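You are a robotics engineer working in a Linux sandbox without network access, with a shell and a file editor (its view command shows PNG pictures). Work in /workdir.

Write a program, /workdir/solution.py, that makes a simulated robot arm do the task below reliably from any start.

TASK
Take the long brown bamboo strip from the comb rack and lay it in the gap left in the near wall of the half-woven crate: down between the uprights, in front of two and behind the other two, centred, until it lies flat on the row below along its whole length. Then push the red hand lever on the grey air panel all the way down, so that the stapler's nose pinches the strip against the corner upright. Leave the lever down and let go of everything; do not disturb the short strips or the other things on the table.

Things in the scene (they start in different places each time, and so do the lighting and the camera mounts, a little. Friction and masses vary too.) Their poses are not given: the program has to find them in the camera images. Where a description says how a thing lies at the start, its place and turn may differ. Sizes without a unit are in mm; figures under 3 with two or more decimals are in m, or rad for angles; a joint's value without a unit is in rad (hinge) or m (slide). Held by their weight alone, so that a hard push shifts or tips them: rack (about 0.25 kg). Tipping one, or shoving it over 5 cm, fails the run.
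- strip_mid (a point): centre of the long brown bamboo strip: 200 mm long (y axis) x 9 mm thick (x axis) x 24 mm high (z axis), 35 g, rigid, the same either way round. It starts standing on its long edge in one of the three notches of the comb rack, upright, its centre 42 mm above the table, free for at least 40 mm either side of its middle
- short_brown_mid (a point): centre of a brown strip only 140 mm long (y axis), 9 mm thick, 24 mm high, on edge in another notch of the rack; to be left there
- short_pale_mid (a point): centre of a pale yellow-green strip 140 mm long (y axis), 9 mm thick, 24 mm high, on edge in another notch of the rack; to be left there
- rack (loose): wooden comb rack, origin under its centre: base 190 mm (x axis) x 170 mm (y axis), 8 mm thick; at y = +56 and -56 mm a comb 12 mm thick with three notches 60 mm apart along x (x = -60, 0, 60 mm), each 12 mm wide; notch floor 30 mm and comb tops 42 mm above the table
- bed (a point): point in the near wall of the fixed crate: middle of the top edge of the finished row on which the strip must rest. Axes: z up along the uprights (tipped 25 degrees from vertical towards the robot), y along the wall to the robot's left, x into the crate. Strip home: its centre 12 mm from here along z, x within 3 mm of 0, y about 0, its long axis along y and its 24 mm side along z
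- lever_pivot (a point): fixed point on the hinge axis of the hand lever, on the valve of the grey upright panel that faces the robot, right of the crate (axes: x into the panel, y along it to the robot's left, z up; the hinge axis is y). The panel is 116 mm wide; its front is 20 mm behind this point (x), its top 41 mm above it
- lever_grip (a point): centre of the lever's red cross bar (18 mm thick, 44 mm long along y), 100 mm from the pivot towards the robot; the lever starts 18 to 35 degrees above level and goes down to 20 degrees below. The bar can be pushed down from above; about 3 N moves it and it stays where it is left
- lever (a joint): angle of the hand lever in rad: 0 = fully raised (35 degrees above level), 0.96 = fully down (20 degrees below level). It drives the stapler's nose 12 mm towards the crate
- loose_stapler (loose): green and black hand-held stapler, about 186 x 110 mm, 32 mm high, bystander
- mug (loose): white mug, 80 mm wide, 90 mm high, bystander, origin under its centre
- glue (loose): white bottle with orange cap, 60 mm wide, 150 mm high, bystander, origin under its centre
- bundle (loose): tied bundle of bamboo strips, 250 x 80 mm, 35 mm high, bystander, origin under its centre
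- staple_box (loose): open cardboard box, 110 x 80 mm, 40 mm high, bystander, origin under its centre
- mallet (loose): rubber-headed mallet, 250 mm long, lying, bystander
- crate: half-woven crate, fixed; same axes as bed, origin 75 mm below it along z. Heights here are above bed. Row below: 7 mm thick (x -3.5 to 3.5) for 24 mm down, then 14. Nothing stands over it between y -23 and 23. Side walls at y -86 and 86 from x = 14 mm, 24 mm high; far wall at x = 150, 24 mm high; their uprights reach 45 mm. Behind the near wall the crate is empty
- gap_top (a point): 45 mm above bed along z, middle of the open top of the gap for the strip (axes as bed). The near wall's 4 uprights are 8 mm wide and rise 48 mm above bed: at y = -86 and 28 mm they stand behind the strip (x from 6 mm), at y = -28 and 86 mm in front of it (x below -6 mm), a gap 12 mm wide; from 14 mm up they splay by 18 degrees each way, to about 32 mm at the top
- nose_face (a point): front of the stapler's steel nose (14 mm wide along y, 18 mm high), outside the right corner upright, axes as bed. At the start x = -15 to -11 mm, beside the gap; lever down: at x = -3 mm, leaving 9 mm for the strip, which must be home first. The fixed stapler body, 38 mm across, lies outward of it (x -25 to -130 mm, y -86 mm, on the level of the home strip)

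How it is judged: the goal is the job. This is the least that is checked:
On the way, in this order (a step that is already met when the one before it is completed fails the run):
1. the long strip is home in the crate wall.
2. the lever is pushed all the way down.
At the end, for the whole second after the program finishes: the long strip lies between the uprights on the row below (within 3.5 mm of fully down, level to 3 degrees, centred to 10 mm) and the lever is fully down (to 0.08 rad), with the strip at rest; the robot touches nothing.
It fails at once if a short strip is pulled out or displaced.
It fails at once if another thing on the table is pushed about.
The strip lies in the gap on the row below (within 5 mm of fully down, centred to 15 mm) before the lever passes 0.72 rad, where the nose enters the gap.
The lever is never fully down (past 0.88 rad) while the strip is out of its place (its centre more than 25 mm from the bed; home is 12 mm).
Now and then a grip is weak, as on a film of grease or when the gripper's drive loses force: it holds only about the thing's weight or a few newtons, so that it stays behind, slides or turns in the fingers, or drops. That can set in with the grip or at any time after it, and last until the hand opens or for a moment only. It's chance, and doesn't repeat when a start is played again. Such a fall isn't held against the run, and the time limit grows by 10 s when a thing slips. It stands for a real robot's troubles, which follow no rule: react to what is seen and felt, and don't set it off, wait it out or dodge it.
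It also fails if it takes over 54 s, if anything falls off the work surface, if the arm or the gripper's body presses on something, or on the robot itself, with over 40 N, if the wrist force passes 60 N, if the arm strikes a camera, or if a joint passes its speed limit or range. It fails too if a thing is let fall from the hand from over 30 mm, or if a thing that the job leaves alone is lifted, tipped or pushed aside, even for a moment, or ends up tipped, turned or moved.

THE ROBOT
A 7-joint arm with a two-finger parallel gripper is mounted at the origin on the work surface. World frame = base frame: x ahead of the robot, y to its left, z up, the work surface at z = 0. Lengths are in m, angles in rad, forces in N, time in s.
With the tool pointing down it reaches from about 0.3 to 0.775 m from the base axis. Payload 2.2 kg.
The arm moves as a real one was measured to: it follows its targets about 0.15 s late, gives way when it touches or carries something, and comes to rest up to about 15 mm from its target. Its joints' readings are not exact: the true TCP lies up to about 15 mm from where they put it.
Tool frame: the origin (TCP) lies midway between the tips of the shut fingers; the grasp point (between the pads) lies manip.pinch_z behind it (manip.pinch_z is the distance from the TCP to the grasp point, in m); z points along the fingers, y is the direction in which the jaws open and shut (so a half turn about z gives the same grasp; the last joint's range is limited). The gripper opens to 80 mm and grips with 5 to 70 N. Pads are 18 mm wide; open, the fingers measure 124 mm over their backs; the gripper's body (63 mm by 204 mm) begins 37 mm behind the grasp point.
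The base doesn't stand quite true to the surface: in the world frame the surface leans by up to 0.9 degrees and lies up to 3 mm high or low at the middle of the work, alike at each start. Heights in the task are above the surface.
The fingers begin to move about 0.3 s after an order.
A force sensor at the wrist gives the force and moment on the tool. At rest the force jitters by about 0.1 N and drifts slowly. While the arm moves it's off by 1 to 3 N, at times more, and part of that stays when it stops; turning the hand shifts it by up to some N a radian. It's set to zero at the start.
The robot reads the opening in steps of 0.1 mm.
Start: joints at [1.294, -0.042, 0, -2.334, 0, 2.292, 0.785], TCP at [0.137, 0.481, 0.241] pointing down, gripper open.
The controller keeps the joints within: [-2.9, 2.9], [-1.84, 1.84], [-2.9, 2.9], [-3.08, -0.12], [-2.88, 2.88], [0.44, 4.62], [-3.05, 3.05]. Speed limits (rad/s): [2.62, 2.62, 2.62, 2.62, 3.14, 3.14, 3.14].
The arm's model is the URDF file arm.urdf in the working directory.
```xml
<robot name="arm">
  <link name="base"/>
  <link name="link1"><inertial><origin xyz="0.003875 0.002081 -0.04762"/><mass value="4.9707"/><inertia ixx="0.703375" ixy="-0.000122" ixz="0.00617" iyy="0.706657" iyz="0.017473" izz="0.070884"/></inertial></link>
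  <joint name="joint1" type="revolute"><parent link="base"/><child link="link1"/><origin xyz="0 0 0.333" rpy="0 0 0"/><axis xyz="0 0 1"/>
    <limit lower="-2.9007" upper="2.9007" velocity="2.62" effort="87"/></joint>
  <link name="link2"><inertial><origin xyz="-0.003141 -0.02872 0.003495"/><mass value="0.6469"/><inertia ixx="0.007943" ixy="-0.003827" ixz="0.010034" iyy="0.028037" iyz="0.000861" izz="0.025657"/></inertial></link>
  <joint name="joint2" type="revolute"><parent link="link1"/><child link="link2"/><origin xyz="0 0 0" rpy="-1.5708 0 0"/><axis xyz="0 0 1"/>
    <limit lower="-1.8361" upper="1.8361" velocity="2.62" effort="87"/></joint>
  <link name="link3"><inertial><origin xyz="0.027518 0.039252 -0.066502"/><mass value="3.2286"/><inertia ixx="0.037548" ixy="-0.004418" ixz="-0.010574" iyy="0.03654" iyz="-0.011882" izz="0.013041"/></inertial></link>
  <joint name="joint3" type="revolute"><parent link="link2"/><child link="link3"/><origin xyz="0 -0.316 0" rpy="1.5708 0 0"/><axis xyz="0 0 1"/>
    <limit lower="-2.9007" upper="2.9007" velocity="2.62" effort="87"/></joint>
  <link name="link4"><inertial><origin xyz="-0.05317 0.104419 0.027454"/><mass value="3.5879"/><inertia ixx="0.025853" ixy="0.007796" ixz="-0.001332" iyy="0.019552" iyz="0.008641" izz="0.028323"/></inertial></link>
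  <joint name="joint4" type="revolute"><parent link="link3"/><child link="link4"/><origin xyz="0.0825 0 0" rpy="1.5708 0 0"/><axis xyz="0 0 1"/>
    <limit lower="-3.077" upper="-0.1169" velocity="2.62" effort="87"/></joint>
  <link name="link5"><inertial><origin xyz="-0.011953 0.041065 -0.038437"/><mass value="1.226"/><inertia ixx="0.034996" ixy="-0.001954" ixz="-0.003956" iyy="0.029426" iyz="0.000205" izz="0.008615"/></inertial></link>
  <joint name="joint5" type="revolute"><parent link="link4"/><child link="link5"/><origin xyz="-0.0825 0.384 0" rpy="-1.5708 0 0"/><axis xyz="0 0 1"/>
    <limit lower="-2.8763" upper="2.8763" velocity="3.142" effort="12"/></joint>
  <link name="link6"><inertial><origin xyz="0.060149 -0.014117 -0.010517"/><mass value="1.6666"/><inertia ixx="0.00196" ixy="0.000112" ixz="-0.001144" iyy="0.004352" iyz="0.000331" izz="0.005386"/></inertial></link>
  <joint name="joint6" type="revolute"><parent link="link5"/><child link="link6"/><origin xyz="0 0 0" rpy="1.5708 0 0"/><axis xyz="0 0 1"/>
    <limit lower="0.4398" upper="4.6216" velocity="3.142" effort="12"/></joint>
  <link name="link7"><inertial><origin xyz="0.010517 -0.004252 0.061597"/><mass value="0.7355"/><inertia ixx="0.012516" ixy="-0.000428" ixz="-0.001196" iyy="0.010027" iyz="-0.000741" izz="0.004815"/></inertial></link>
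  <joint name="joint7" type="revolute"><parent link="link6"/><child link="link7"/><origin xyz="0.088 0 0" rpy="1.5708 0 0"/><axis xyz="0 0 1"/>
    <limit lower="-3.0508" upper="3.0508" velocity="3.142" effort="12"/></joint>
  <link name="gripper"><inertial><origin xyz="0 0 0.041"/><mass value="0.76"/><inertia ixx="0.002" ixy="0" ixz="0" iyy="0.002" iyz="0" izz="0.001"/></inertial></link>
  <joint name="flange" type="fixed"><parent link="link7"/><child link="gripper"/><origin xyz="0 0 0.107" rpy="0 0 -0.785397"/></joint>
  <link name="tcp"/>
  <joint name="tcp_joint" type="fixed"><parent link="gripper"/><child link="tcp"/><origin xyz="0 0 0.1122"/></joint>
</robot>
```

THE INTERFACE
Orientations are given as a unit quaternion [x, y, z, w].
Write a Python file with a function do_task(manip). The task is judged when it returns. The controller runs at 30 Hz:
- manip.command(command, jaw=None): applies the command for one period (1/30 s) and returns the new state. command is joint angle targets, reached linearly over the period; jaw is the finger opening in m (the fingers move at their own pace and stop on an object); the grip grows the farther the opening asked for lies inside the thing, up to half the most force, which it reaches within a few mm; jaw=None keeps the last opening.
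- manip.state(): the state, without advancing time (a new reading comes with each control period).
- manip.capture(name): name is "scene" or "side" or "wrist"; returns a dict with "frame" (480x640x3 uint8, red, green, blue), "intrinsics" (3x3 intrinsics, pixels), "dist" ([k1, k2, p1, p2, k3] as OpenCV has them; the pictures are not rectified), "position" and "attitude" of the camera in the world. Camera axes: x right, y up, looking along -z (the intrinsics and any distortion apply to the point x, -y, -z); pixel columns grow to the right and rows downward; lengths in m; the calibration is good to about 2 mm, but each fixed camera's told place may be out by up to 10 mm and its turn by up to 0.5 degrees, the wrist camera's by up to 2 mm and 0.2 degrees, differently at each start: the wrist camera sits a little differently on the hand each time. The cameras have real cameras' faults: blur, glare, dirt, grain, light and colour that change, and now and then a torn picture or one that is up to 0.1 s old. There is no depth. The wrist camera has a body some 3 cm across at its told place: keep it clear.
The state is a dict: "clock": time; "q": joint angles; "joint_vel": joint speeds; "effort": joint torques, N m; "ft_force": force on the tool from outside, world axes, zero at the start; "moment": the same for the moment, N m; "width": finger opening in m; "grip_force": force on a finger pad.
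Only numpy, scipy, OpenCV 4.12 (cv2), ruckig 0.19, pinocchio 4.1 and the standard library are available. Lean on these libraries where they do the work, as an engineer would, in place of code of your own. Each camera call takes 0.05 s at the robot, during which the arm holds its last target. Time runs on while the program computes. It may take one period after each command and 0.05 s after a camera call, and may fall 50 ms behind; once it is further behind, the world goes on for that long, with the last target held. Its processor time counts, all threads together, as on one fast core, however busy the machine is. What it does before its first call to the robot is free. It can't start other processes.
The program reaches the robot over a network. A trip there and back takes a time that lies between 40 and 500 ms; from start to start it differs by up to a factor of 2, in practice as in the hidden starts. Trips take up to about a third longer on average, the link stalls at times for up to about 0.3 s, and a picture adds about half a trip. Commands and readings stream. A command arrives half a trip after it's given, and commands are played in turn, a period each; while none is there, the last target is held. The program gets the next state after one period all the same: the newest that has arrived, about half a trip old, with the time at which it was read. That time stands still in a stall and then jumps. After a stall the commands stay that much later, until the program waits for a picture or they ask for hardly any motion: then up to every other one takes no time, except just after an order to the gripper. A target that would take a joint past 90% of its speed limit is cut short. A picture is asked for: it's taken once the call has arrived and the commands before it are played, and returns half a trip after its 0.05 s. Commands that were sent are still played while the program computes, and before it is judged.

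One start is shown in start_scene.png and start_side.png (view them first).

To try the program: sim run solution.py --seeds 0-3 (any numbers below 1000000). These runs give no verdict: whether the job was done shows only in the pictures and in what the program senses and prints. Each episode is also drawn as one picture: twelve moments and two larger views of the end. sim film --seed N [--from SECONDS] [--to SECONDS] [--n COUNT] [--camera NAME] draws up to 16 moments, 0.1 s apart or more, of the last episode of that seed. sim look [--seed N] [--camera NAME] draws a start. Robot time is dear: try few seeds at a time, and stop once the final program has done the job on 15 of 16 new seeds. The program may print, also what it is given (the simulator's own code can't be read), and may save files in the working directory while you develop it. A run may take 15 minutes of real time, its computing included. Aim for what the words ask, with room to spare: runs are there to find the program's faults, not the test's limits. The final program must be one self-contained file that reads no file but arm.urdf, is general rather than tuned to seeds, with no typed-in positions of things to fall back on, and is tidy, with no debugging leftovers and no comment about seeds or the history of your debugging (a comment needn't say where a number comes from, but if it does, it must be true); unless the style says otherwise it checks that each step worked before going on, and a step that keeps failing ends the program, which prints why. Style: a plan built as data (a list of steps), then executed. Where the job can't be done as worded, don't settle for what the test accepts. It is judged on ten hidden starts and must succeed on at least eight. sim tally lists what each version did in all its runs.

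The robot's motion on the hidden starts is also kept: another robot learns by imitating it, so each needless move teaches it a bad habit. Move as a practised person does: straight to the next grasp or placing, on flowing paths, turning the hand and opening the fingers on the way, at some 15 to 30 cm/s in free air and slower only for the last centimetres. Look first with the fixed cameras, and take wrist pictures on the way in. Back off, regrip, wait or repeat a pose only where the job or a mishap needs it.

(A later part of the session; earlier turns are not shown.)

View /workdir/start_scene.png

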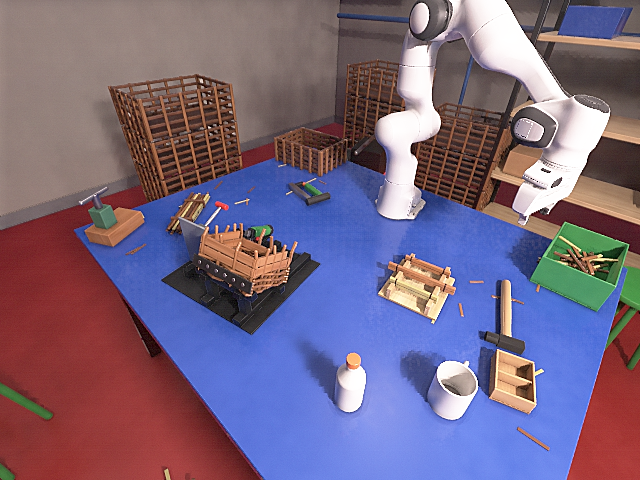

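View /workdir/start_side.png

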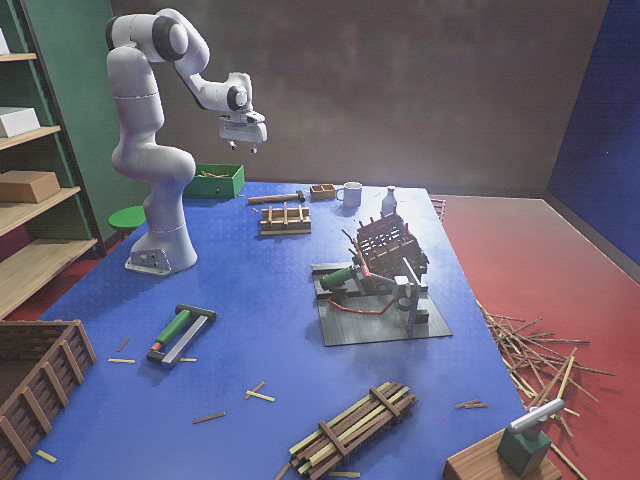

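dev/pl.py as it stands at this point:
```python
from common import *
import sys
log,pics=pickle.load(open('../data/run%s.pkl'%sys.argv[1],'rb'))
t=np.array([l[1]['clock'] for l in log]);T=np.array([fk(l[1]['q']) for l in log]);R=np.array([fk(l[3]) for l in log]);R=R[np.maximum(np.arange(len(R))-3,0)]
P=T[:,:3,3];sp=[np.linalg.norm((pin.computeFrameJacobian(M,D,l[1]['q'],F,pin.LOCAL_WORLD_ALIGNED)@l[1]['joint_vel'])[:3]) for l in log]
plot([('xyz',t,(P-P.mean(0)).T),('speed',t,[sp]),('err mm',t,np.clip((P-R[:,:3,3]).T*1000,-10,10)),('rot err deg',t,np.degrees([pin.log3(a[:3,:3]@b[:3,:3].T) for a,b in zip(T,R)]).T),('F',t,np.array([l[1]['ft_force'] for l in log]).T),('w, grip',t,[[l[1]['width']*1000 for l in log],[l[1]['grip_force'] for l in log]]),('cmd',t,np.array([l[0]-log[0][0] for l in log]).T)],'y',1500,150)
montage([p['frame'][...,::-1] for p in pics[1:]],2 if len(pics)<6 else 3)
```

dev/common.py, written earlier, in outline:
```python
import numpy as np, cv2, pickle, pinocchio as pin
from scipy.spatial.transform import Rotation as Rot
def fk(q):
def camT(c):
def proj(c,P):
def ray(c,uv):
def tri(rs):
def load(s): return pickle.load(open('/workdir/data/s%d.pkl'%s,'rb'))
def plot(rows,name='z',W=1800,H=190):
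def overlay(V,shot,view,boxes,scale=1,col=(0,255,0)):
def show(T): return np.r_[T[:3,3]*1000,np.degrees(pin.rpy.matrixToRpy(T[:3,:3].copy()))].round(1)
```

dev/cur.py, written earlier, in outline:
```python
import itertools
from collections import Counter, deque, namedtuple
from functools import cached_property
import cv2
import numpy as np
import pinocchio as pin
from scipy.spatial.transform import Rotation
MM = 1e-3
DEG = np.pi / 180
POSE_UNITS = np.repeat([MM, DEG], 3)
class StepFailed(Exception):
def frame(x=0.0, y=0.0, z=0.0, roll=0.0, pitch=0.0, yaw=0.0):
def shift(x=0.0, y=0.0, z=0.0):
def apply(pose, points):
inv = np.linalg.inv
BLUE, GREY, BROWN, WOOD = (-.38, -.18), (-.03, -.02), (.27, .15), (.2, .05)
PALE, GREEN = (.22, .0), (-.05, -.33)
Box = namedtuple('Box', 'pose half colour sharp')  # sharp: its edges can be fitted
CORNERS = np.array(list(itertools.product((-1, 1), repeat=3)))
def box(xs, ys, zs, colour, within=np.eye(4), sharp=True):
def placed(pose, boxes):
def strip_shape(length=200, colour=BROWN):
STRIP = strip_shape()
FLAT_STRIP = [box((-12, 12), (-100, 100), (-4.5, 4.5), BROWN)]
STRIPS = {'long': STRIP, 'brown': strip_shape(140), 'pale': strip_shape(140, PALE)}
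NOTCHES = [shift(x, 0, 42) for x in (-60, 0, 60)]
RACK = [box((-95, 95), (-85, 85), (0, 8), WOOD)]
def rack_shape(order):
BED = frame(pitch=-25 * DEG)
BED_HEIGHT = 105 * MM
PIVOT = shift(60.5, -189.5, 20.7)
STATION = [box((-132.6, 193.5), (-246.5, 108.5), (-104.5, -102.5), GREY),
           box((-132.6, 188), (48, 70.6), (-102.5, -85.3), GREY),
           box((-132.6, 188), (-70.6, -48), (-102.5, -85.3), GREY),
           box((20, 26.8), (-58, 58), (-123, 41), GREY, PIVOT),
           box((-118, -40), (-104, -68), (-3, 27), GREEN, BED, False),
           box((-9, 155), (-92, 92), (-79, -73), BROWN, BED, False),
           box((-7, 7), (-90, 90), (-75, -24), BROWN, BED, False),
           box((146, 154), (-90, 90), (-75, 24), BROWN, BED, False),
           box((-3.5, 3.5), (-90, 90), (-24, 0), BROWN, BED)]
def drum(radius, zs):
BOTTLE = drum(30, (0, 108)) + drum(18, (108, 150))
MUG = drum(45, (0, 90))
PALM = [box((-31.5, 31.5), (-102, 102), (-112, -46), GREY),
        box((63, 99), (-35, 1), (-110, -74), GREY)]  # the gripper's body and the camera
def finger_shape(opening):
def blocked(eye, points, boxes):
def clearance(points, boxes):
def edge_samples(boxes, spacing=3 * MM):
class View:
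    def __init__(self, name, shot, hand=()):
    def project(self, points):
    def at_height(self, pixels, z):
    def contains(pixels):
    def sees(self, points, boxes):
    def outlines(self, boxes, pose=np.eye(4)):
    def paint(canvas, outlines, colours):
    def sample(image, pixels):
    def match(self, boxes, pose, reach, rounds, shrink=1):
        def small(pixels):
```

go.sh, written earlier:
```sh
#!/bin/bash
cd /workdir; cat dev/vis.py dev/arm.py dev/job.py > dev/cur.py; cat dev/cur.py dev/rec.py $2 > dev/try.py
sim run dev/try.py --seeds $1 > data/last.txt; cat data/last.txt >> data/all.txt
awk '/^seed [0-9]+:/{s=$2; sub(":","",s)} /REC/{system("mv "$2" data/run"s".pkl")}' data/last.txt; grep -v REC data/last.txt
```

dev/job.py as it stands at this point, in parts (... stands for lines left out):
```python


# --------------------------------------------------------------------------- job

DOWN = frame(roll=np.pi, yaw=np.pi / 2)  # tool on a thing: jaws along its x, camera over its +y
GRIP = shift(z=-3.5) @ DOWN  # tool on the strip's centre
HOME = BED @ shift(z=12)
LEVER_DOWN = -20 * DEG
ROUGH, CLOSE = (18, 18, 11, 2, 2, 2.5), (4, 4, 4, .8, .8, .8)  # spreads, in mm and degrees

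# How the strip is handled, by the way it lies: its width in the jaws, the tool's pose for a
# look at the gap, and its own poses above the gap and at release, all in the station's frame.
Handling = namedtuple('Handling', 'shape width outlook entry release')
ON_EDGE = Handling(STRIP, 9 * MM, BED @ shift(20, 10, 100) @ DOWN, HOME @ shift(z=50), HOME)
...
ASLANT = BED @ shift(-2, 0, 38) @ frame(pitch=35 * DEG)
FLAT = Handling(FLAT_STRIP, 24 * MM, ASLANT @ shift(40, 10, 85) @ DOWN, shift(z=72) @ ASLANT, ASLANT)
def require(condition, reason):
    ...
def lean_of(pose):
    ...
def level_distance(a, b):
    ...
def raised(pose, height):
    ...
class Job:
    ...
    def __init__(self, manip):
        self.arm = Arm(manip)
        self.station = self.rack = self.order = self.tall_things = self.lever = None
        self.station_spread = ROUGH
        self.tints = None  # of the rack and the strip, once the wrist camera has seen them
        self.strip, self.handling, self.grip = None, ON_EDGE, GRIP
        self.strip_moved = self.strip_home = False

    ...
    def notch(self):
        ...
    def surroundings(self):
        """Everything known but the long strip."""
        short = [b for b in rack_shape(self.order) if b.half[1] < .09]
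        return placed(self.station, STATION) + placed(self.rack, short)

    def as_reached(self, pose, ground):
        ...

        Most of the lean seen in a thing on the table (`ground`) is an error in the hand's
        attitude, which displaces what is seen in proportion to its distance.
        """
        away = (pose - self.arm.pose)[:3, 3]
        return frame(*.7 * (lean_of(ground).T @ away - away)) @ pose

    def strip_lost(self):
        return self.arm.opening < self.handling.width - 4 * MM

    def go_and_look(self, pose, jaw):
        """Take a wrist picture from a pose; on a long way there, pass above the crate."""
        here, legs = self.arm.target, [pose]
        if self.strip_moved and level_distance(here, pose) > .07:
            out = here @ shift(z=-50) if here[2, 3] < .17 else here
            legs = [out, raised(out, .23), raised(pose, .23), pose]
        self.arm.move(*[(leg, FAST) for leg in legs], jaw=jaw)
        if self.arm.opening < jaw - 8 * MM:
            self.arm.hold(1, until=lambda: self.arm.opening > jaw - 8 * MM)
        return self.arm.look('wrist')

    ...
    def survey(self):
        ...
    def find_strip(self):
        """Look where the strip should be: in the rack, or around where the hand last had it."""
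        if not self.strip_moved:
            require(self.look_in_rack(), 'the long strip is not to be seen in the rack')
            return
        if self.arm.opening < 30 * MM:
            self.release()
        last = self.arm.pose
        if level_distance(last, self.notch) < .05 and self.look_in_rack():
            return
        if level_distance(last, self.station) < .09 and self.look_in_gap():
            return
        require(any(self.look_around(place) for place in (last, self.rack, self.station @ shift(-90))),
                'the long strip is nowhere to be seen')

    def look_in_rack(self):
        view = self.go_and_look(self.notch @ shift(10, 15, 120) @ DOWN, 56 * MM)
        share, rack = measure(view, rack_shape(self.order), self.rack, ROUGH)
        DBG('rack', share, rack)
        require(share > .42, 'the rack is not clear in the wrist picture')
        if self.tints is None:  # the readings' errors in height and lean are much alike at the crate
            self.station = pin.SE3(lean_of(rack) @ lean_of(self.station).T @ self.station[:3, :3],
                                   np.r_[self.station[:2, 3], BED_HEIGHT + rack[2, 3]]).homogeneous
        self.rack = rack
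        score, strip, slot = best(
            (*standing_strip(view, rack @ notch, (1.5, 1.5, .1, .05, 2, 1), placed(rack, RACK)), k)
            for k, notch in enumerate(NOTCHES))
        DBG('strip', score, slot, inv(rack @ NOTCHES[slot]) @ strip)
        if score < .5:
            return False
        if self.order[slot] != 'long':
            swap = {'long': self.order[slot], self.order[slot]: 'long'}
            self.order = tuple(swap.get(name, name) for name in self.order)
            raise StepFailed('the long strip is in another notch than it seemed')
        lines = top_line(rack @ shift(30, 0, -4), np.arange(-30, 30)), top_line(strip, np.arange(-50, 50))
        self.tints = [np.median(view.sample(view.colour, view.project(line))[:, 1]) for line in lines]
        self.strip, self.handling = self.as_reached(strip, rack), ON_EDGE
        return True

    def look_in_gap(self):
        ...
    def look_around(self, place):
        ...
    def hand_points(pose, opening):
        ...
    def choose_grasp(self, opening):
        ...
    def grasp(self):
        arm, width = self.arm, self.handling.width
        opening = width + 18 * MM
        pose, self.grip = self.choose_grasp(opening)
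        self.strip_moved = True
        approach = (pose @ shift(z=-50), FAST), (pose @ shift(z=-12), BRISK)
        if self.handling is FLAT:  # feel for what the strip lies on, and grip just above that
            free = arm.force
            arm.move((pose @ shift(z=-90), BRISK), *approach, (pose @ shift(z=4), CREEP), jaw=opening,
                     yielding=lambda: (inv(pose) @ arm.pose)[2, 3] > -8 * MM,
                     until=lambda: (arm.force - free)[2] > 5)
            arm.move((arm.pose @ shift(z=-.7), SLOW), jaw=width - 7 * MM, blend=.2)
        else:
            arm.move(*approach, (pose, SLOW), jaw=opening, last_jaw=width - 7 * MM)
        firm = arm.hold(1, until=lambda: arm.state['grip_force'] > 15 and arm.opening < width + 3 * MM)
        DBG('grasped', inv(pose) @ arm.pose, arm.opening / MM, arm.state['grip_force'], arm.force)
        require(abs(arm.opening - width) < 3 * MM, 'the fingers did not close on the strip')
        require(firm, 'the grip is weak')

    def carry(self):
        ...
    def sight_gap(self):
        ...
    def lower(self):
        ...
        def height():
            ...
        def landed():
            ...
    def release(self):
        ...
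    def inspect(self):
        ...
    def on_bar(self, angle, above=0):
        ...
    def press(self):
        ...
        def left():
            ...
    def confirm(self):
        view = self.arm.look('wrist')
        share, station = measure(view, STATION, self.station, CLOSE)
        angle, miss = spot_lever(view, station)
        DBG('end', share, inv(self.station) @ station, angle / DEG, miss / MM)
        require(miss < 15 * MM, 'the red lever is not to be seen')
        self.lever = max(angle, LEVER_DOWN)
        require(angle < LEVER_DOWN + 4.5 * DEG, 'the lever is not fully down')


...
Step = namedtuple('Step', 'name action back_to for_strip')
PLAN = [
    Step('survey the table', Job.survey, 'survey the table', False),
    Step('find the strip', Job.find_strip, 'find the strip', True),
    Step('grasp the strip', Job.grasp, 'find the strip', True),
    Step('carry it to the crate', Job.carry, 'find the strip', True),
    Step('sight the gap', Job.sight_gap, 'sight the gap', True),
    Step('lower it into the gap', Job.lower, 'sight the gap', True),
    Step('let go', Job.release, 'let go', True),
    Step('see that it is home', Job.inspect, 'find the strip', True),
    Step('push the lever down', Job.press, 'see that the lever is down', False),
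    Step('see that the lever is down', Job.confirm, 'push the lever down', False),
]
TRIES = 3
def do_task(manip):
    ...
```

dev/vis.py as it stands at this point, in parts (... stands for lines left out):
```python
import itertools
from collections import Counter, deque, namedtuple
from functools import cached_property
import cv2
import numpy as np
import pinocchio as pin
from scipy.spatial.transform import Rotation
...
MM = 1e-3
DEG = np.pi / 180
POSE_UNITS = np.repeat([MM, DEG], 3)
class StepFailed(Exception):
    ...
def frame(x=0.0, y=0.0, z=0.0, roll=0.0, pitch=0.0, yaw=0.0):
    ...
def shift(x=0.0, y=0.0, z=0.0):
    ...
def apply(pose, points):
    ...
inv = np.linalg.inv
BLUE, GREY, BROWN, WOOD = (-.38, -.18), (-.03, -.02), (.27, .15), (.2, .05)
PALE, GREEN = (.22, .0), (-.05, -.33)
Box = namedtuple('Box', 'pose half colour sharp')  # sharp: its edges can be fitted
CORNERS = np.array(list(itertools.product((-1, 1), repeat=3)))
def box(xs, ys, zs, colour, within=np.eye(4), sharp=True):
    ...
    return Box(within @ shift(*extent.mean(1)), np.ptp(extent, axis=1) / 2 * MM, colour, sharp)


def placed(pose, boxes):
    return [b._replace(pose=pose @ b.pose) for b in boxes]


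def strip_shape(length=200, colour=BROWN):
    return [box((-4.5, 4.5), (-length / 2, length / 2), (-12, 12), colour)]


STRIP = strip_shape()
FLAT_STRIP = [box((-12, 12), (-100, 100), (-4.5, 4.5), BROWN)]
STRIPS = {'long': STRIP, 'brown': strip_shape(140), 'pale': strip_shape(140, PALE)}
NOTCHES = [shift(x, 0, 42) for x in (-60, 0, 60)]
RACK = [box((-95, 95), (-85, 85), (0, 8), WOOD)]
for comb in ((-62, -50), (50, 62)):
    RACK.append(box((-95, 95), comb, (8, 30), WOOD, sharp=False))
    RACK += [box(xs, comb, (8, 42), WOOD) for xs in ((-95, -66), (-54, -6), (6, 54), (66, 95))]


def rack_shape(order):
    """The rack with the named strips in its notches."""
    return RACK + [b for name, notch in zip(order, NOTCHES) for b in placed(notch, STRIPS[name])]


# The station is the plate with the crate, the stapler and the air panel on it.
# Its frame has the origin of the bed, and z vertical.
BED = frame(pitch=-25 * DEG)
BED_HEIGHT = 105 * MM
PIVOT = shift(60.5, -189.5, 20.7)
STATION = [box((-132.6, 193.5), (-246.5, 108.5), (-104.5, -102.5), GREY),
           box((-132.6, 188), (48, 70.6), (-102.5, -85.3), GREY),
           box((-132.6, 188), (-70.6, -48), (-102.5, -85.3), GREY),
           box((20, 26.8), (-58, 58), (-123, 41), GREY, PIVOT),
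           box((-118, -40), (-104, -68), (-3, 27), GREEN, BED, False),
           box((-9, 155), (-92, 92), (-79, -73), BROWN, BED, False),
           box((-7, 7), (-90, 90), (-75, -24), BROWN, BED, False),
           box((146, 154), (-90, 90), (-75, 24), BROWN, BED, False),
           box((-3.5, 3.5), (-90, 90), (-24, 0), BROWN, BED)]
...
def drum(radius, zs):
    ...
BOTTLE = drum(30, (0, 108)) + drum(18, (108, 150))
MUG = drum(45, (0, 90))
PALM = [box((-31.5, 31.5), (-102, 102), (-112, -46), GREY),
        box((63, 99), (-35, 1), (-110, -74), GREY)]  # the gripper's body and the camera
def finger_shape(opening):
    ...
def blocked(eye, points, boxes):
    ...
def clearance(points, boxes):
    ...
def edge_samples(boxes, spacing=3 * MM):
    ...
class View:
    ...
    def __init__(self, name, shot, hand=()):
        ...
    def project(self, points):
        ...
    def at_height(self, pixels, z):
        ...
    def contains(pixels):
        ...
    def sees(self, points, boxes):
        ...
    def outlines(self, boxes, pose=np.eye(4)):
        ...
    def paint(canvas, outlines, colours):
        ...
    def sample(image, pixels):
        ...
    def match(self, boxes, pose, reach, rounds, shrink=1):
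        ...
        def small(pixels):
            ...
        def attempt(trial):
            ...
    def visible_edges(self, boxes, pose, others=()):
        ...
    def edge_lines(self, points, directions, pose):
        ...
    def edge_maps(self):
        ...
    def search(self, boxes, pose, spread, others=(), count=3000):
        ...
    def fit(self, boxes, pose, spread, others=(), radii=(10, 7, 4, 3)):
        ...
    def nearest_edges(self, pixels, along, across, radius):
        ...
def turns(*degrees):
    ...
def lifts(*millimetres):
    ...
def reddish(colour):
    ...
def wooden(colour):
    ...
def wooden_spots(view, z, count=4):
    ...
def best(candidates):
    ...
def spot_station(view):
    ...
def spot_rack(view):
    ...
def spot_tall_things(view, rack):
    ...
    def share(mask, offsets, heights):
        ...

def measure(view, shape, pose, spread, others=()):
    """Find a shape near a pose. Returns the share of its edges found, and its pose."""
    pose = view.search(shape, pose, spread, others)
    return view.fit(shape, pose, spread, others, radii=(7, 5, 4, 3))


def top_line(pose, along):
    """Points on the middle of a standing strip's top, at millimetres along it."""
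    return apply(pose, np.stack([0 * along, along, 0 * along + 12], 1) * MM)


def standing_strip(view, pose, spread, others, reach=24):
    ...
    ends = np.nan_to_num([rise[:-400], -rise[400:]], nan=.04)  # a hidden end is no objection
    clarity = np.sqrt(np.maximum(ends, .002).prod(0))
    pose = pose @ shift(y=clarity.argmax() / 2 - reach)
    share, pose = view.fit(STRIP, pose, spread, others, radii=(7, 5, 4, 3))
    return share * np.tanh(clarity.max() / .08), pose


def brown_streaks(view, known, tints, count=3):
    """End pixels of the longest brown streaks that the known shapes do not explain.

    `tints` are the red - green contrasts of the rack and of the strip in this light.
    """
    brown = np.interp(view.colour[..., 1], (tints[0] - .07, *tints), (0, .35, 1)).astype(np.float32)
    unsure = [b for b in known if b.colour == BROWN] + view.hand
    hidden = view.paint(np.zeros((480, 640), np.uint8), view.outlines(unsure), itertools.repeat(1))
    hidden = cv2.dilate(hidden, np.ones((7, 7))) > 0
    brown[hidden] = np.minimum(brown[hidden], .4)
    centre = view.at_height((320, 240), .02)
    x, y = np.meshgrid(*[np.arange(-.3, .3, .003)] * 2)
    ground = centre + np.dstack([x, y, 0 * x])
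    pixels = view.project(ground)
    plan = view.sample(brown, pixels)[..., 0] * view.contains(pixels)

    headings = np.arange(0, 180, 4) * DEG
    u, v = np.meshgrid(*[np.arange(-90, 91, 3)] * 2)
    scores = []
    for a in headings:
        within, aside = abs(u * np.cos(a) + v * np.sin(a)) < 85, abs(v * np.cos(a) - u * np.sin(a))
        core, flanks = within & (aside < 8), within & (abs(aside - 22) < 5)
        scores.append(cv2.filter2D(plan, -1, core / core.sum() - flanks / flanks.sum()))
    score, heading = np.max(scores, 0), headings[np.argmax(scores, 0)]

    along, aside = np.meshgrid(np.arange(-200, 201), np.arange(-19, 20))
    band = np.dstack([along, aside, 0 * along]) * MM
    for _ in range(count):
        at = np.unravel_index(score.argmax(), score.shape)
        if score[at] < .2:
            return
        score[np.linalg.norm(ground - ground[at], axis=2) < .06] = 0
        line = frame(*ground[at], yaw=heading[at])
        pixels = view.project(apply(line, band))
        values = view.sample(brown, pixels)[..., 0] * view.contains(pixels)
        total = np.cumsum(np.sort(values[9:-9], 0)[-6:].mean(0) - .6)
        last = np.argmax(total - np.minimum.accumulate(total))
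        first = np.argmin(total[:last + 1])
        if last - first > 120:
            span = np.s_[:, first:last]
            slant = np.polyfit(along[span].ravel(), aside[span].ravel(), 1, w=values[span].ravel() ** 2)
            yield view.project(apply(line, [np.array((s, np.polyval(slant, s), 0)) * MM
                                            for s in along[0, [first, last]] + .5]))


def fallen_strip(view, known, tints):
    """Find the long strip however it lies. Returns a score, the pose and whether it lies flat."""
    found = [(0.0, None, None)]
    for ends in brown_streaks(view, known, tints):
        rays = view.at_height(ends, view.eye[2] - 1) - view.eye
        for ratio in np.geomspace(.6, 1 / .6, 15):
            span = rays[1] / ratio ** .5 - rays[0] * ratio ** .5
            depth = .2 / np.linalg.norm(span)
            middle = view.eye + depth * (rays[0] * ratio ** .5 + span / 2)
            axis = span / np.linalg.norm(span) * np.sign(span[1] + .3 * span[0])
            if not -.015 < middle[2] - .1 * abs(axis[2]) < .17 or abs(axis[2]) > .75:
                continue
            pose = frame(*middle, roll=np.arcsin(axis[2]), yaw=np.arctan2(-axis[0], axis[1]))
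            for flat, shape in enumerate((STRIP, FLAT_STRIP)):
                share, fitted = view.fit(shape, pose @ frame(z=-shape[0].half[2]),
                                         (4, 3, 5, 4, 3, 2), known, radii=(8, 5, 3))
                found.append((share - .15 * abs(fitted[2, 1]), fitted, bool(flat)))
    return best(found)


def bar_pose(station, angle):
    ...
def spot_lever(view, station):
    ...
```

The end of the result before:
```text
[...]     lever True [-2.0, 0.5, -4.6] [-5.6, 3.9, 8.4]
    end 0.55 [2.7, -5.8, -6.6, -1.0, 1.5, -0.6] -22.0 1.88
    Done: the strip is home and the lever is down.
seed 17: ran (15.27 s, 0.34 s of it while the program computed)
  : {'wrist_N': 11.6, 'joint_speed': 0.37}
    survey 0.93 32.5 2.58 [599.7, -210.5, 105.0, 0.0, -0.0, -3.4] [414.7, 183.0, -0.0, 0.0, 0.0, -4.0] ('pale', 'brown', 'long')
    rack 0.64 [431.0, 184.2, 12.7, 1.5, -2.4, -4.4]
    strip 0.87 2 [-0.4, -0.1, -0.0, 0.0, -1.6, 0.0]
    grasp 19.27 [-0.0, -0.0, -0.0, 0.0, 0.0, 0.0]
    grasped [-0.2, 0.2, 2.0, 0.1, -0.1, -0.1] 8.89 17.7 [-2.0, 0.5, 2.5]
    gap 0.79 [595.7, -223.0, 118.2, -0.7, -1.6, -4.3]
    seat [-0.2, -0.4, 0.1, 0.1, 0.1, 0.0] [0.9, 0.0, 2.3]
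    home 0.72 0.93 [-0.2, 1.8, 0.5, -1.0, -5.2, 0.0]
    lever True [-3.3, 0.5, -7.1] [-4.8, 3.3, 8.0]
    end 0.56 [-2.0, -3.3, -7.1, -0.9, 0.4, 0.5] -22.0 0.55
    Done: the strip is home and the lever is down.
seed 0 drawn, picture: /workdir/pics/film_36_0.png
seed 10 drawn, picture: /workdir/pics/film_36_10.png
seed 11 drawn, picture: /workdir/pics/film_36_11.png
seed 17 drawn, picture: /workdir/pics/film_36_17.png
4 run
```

```bash
cd /workdir/dev; sed -i 's/DELAY = 4/DELAY = 5/' arm.py; sed -i 's/GRIP = shift(z=-3.5)/GRIP = shift(z=-3)/; s/LEVER_DOWN + 4.5 \* DEG/LEVER_DOWN + 3 * DEG/' job.py
cat > mkdrop.sh <<'E'
cat > /workdir/dev/x2.py <<F

_c = _Rec.command
def _cmd(s, q, jaw=None):
    if not hasattr(s, 'k0') and s.log and s.log[-1][1]['grip_force'] > 15: s.k0 = len(s.log)
    if hasattr(s, 'k0'):
        k = len(s.log) - s.k0 - $1
        if k == 0: jaw = .012
        if k == 5: jaw = .002
    return _c(s, q, jaw)
_Rec.command = _cmd
F
E
sh mkdrop.sh 33; ./go.sh 13 dev/x2.py; python3 pl.py 13; cd ..; sim film --seed 0 --from 3.0 --to 5.2 --n 4 --camera side
```

View /workdir/pics/z.png

View /workdir/pics/film_36_0.png

```text
seed 13: ran (16.84 s, 0.42 s of it while the program computed)
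  : {'wrist_N': 19.01, 'joint_speed': 0.35}
    survey 0.96 34.0 0.42 [598.3, -18.6, 105.0, 0.0, -0.1, -6.7] [387.0, 235.9, 0.0, 0.0, 0.0, -21.0] ('long', 'pale', 'brown')
    rack 0.67 [412.8, 239.2, 15.7, 2.8, -1.5, -22.1]
    strip 0.78 0 [0.2, -0.1, -0.0, 0.0, -0.4, 0.1]
    grasp 24.91 [-0.0, 0.0, -0.0, 0.0, 0.0, 0.0]
    grasped [0.5, -0.2, 0.3, 0.0, -0.1, 0.1] 8.78 34.94 [0.2, 0.0, -0.2]
    "carry it to the crate" failed: the strip slipped out of the fingers. Going on from "find the strip".
    home 0.68 0.62 [-0.6, -8.8, -1.7, 1.2, -8.3, -0.3]
    in gap 0.62 [-0.6, -8.8, -1.7, 1.2, -8.3, -0.3]
    grasp 13.27 [0.0, 5.0, 0.0, 0.0, 0.0, 0.0]
    grasped [-0.2, -0.3, -0.0, 0.2, -0.0, 0.0] 2.05 0.0 [0.1, 0.1, -0.2]
    "grasp the strip" failed: the fingers did not close on the strip. Going on from "find the strip".
    home 0.68 0.59 [0.3, -1.7, -1.0, 0.6, -4.5, -0.2]
    lever True [-2.7, 0.4, -3.0] [-6.8, 2.0, 9.7]
    end 0.59 [0.7, -6.3, -6.5, -1.8, 0.3, -0.2] -22.0 0.13
    Done: the strip is home and the lever is down.
seed 13 drawn, picture: /workdir/pics/film_37_13.png
1 run
picture: /workdir/pics/part_1_0.png
```

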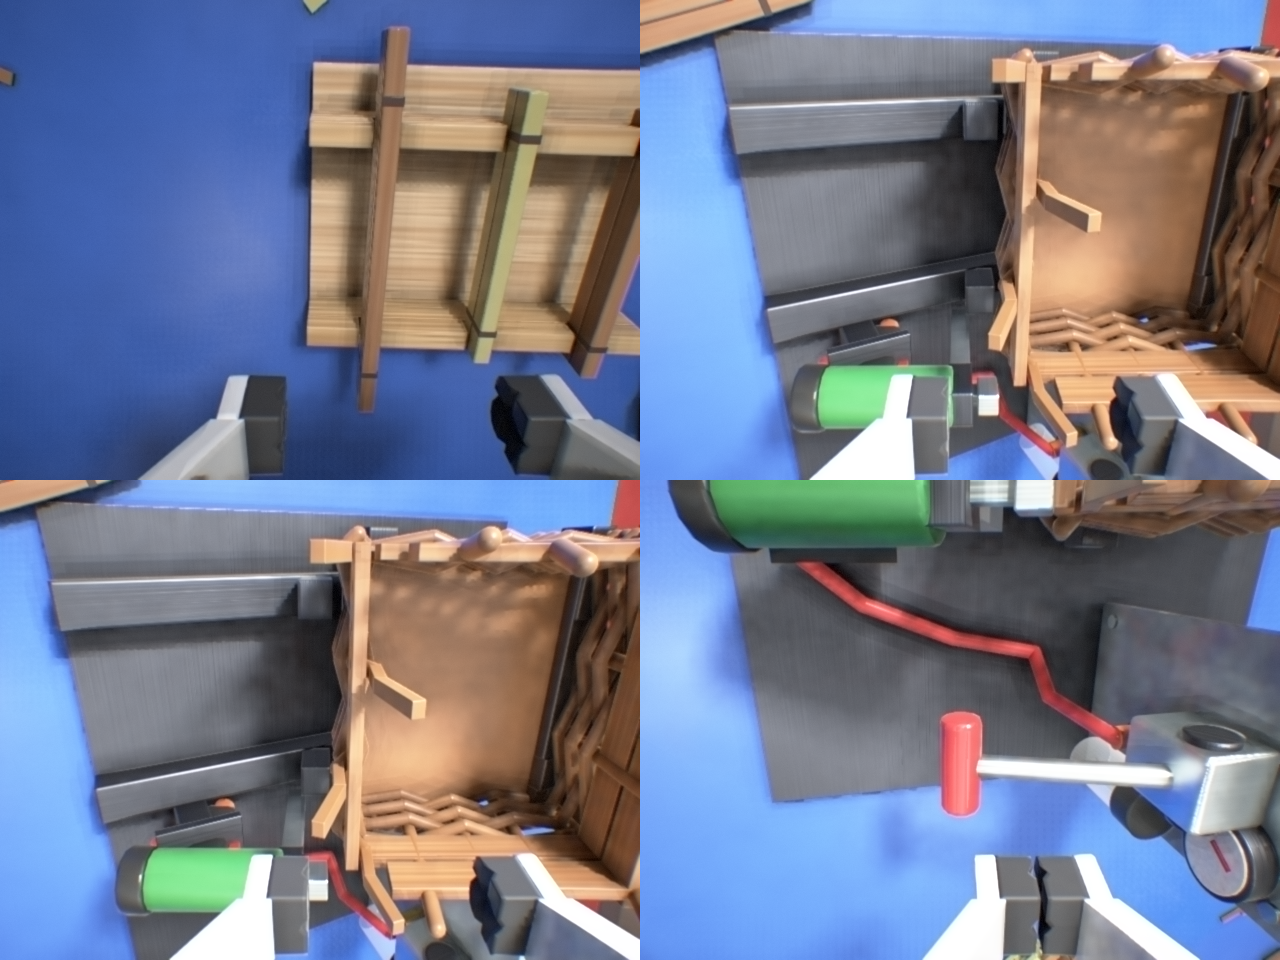

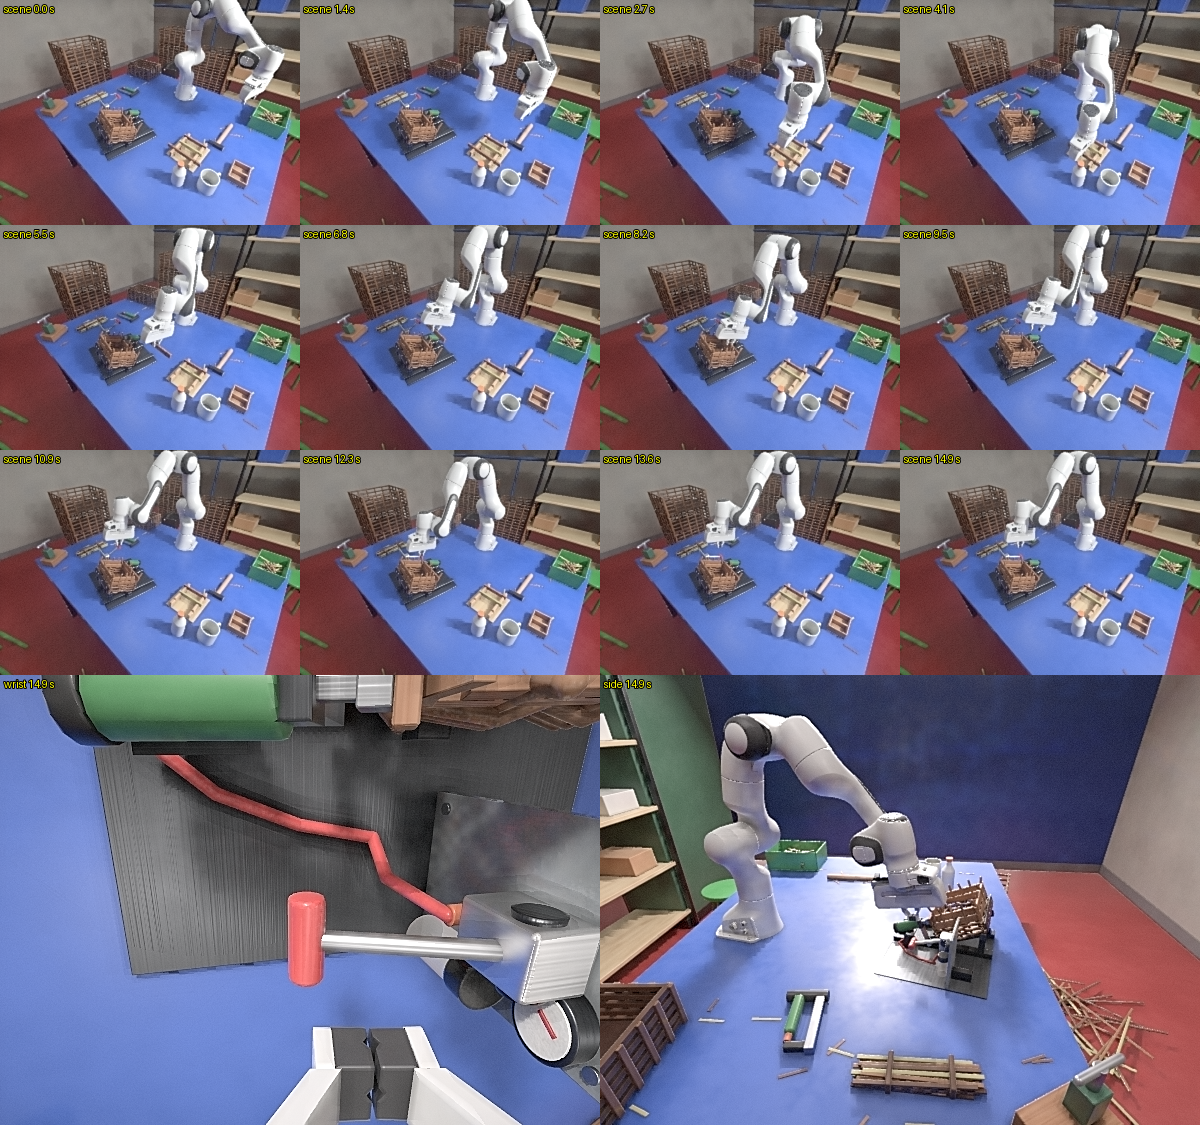

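```bash
cd /workdir/dev; cp ../data/run13.pkl ../data/run9013.pkl; cat > t10.py <<'E'
from common import *
import cur as V
rows=[];al=np.arange(-110,110,.5)
def mk(p):H=fk(p['s']['q']);return V.View('wrist',p,V.placed(H,V.finger_shape(p['s']['width'])))
A=[];B=[];C=[]
for s in (0,2,4,6,10,11,13):
    log,pics=pickle.load(open('../data/run%d.pkl'%s,'rb'));sv=V.View('scene',pics[0])
    _,R,o=V.spot_rack(sv);v=mk(pics[1]);_,R=V.measure(v,V.rack_shape(o),R,V.ROUGH);_,P=V.standing_strip(v,R@V.NOTCHES[o.index('long')],(1.5,1.5,.1,.05,2,1),V.placed(R,V.RACK))
    l=v.sample(v.light,v.project(V.top_line(P,al)))[:,0];A.append(l);k=np.convolve(l,np.r_[[1]*4,[0]*3,[-8/5]*5,[0]*3,[1]*4]/8,'same');print(s,al[40:200][k[40:200].argmax()],al[240:400][k[240:400].argmax()],k[40:200].max(),k[240:400].max())
    _,S=V.spot_station(sv);v=mk(pics[3]);_,S=V.measure(v,V.STATION,S@V.frame(z=.012,pitch=-.03),V.ROUGH);B.append(v.sample(v.light,v.project(V.top_line(S@V.HOME@V.shift(-1),al)))[:,0]);C.append(v.sample(v.colour,v.project(V.top_line(S@V.HOME@V.shift(-1),al))).sum(1))
plot([('rack',al/10+11,A),('gap light',al/10+11,B),('gap colour',al/10+11,C)],H=260,W=1400)
E
python3 t10.py
```

View /workdir/pics/z.png

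```text
0 -71.0 72.0 0.11250788867473593 0.12737404704093924
2 -72.0 72.0 0.10125010609626761 0.12968499064445482
4 -72.0 71.0 0.13975622057914716 0.14814549982547742
6 -71.5 72.0 0.08337097764015189 0.1397389620542525
10 -71.5 71.5 0.14550434648990618 0.16115027666091908
11 -74.0 69.0 0.11123162209987636 0.11898559629917127
13 -71.5 72.0 0.10161445438861838 0.12480949759483329
```

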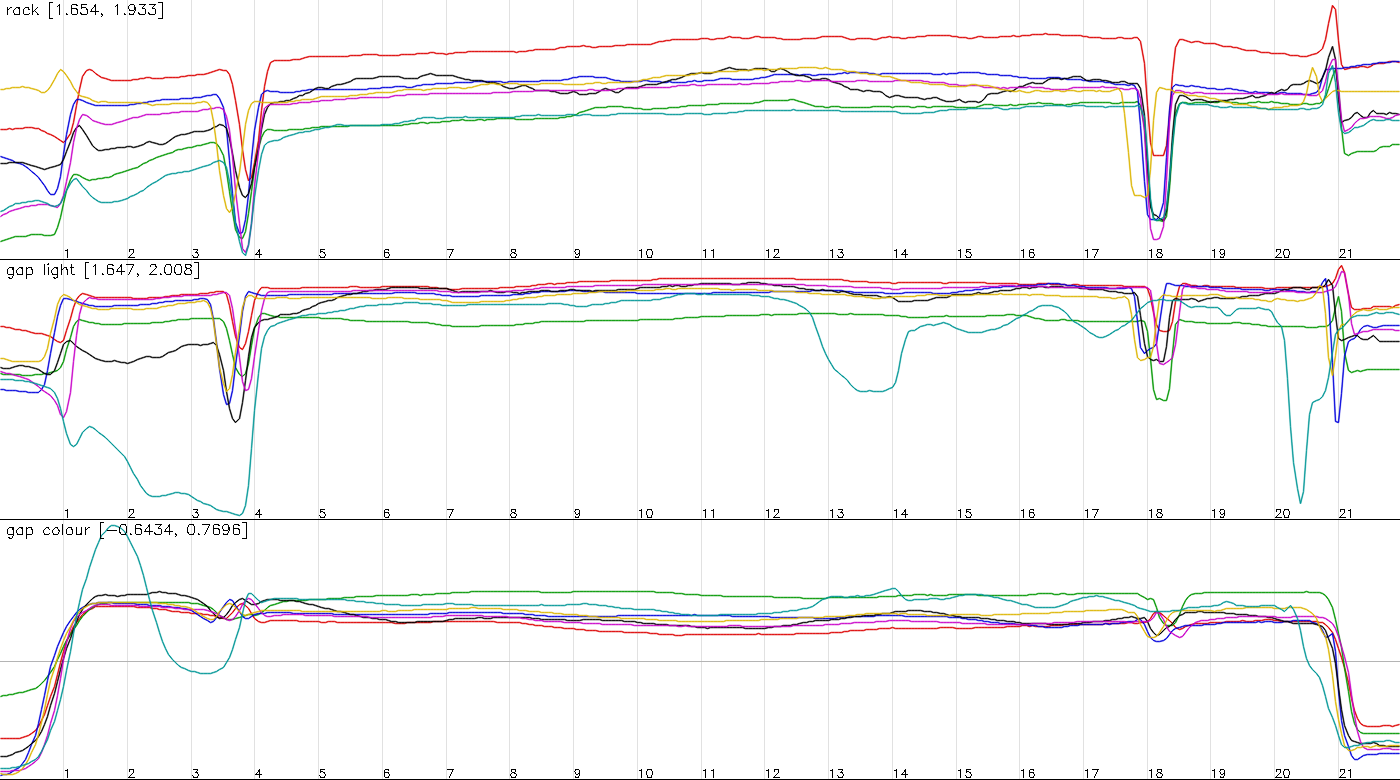

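```bash
cd /workdir/dev; python3 - <<'E'
s=open('vis.py').read()
a=s.index("def strip_shape");b=s.index("NOTCHES =")
s=s[:a]+'''BAND = 72  # mm from the long strip's middle to each of its two dark bands


def strip_shape(width, height):
    """The long strip, with its bands."""
    xs, zs = np.outer((width, height), (-.5, .5))
    return [box(xs, (-100, 100), zs, BROWN)] + [
        box(xs + (-.2, .2), (y - 2, y + 2), zs + (-.2, .2), BROWN) for y in (-BAND, BAND)]


STRIP, FLAT_STRIP = strip_shape(9, 24), strip_shape(24, 9)
STRIPS = {'long': STRIP,
          'brown': [box((-4.5, 4.5), (-70, 70), (-12, 12), BROWN)],
          'pale': [box((-4.5, 4.5), (-70, 70), (-12, 12), PALE)]}
'''+s[b:]
s=s.replace('''def rack_shape(order):
    """The rack with the named strips in its notches."""
    return RACK + [b for name, notch in zip(order, NOTCHES) for b in placed(notch, STRIPS[name])]''','''def rack_shape(order, without=None):
    """The rack with the named strips in its notches."""
    return RACK + [b for name, notch in zip(order, NOTCHES) if name != without
                   for b in placed(notch, STRIPS[name])]''')
a=s.index("def top_line");b=s.index("def brown_streaks")
s=s[:a]+'''def line_along(pose, along, z):
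    """Points at millimetres along a pose's y axis, z millimetres above it."""
    return apply(pose, np.stack([0 * along, along, 0 * along + z], 1) * MM)


def band_depth(view, points):
    """How much darker each of a row of points 1 mm apart is than those 4 mm to either side."""
    light = np.convolve(view.sample(view.light, view.project(points))[:, 0], np.ones(3) / 3, 'same')
    return np.pad(np.minimum(light[:-8], light[8:]) - light[4:-4], 4).clip(0, .12)


def slide_to_bands(view, shape, pose, others, reach):
    """Move the strip's pose lengthwise onto its bands. Returns their clarity (0 to 1) and the pose."""
    points = line_along(pose, np.arange(-BAND - reach, BAND + reach + 1), shape[0].half[2] / MM)
    depth = band_depth(view, points) * view.sees(points, others)
    both = np.sqrt(depth[:-2 * BAND] * depth[2 * BAND:])
    return np.tanh((both.max() / .025) ** 2), pose @ shift(y=both.argmax() - reach)


def standing_strip(view, pose, spread, others, reach=26):
    """Find the long strip on edge near a pose, up to `reach` mm along its length from it.

    Returns how sure the find is (0 to 1), and the pose.
    """
    _, pose = slide_to_bands(view, STRIP, pose, others, reach)
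    share, pose = view.fit(STRIP, pose, spread, others, radii=(7, 5, 4, 3))
    return share * slide_to_bands(view, STRIP, pose, others, 6)[0], pose


'''+s[b:]
s=s.replace("End pixels of the longest brown streaks that the known shapes do not explain.","Pixels of the two bands on each long brown streak that the known shapes do not explain.")
a=s.index("            yield view.project(apply(line");b=s.index("def fallen_strip")
s=s[:a]+'''            steps = along[0, max(first - 20, 0):last + 20]
            points = apply(line, np.stack([steps, np.polyval(slant, steps), 0 * steps], 1) * MM)
            depth = band_depth(view, points)
            apart = (steps - steps[:, None]) / (last - first)
            pairs = np.outer(depth, depth) * (apart > .55) * (apart < .93)
            yield view.project(points[list(np.unravel_index(pairs.argmax(), pairs.shape))])


'''+s[b:]
s=s.replace("for ends in brown_streaks","for bands in brown_streaks").replace("view.at_height(ends,","view.at_height(bands,").replace("depth = .2 / np","depth = 2 * BAND * MM / np")
s=s.replace('''            for flat, shape in enumerate((STRIP, FLAT_STRIP)):
                share, fitted = view.fit(shape, pose @ frame(z=-shape[0].half[2]),
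                                         (4, 3, 5, 4, 3, 2), known, radii=(8, 5, 3))
''','''            sight = -apply(inv(pose), view.eye) * (1, 0, 1)
            for flat, shape in enumerate((STRIP, FLAT_STRIP)):
                core = pose @ frame(*sight / (abs(sight) / shape[0].half).max())
                share, fitted = view.fit(shape, core, (4, 3, 5, 4, 3, 2), known, radii=(8, 5, 3))
                share *= slide_to_bands(view, shape, fitted, known, 6)[0]
''')
open('vis.py','w').write(s)
s=open('job.py').read()
s=s.replace('''        short = [b for b in rack_shape(self.order) if b.half[1] < .09]
        return placed(self.station, STATION) + placed(self.rack, short)''','''        return placed(self.station, STATION) + placed(self.rack, rack_shape(self.order, 'long'))''')
s=s.replace("top_line(rack @ shift(30, 0, -4), np.arange(-30, 30)), top_line(strip, np.arange(-50, 50))","(line_along(rack @ shift(30), np.arange(-30, 30), 8),\n                 line_along(strip, np.arange(-50, 50), 12))")
s=s.replace('''    def strip_lost(self):
''','''    def strip_lost(self):
        if self.arm.state['grip_force'] > 1:
            self.last_held = self.arm.pose
''').replace("last = self.arm.pose\n","last = self.last_held\n").replace("self.strip_moved = self.strip_home = False","self.last_held = None  # the tool's pose when it last had the strip\n        self.strip_home = False").replace("if self.strip_moved and","if self.last_held is not None and").replace("if not self.strip_moved:","if self.last_held is None:").replace("self.strip_moved = True","self.last_held = pose").replace("shift(10, 15, 120)","shift(10, 24, 118)")
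open('job.py','w').write(s)
E
./go.sh 13 dev/x2.py; python3 pl.py 13
```

View /workdir/pics/z.png

```text
seed 13: ran (25.32 s, 1.18 s of it while the program computed)
  : {'wrist_N': 16.31, 'joint_speed': 0.46}
    survey 0.96 34.0 0.42 [598.3, -18.6, 105.0, 0.0, -0.1, -6.7] [387.0, 235.9, 0.0, 0.0, 0.0, -21.0] ('long', 'pale', 'brown')
    rack 0.67 [412.9, 239.3, 15.2, 2.8, -1.6, -22.0]
    strip 0.81 0 [0.2, -0.0, 0.0, -0.0, -0.3, 0.1]
    grasp 24.93 [0.0, 0.0, 0.0, -0.0, 0.0, 0.0]
    grasped [0.4, -0.2, 0.3, 0.0, -0.1, 0.1] 8.78 34.96 [0.2, 0.1, -0.1]
    "carry it to the crate" failed: the strip slipped out of the fingers. Going on from "find the strip".
    rack 0.64 [419.6, 231.5, 14.9, 2.4, -1.7, -22.4]
    station 0.73 [619.1, -20.9, 127.2, 0.9, -2.9, -7.1]
    fallen 0.68 [448.3, 95.8, 19.9, 1.4, -2.1, -67.9] True
    rack 0.57 [413.1, 229.7, 10.1, 0.6, -1.3, -22.2]
    fallen 0.87 [443.7, 93.4, 20.9, 2.6, 2.0, -66.8] True
    grasp 14.18 [0.6, -0.0, -0.0, 0.0, 6.0, 0.0]
    grasped [-0.0, 0.4, 4.3, -0.0, -0.2, 0.1] 23.6 34.74 [0.4, 0.5, -0.2]
    gap 0.73 [618.3, -30.7, 118.0, -0.4, -2.6, -6.9]
    seat [1.9, 1.3, 0.4, 0.3, -0.4, -0.2] [3.6, -0.4, 2.0]
    home 0.68 0.93 [-0.8, -2.6, -1.0, -1.2, 1.0, -0.2]
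    lever True [-1.0, -0.3, -1.8] [-6.1, 2.4, 9.2]
    end 0.57 [0.2, -8.4, -2.7, -0.9, 0.4, 0.0] -23.0 1.15
    Done: the strip is home and the lever is down.
seed 13 drawn, picture: /workdir/pics/film_38_13.png
1 run
```

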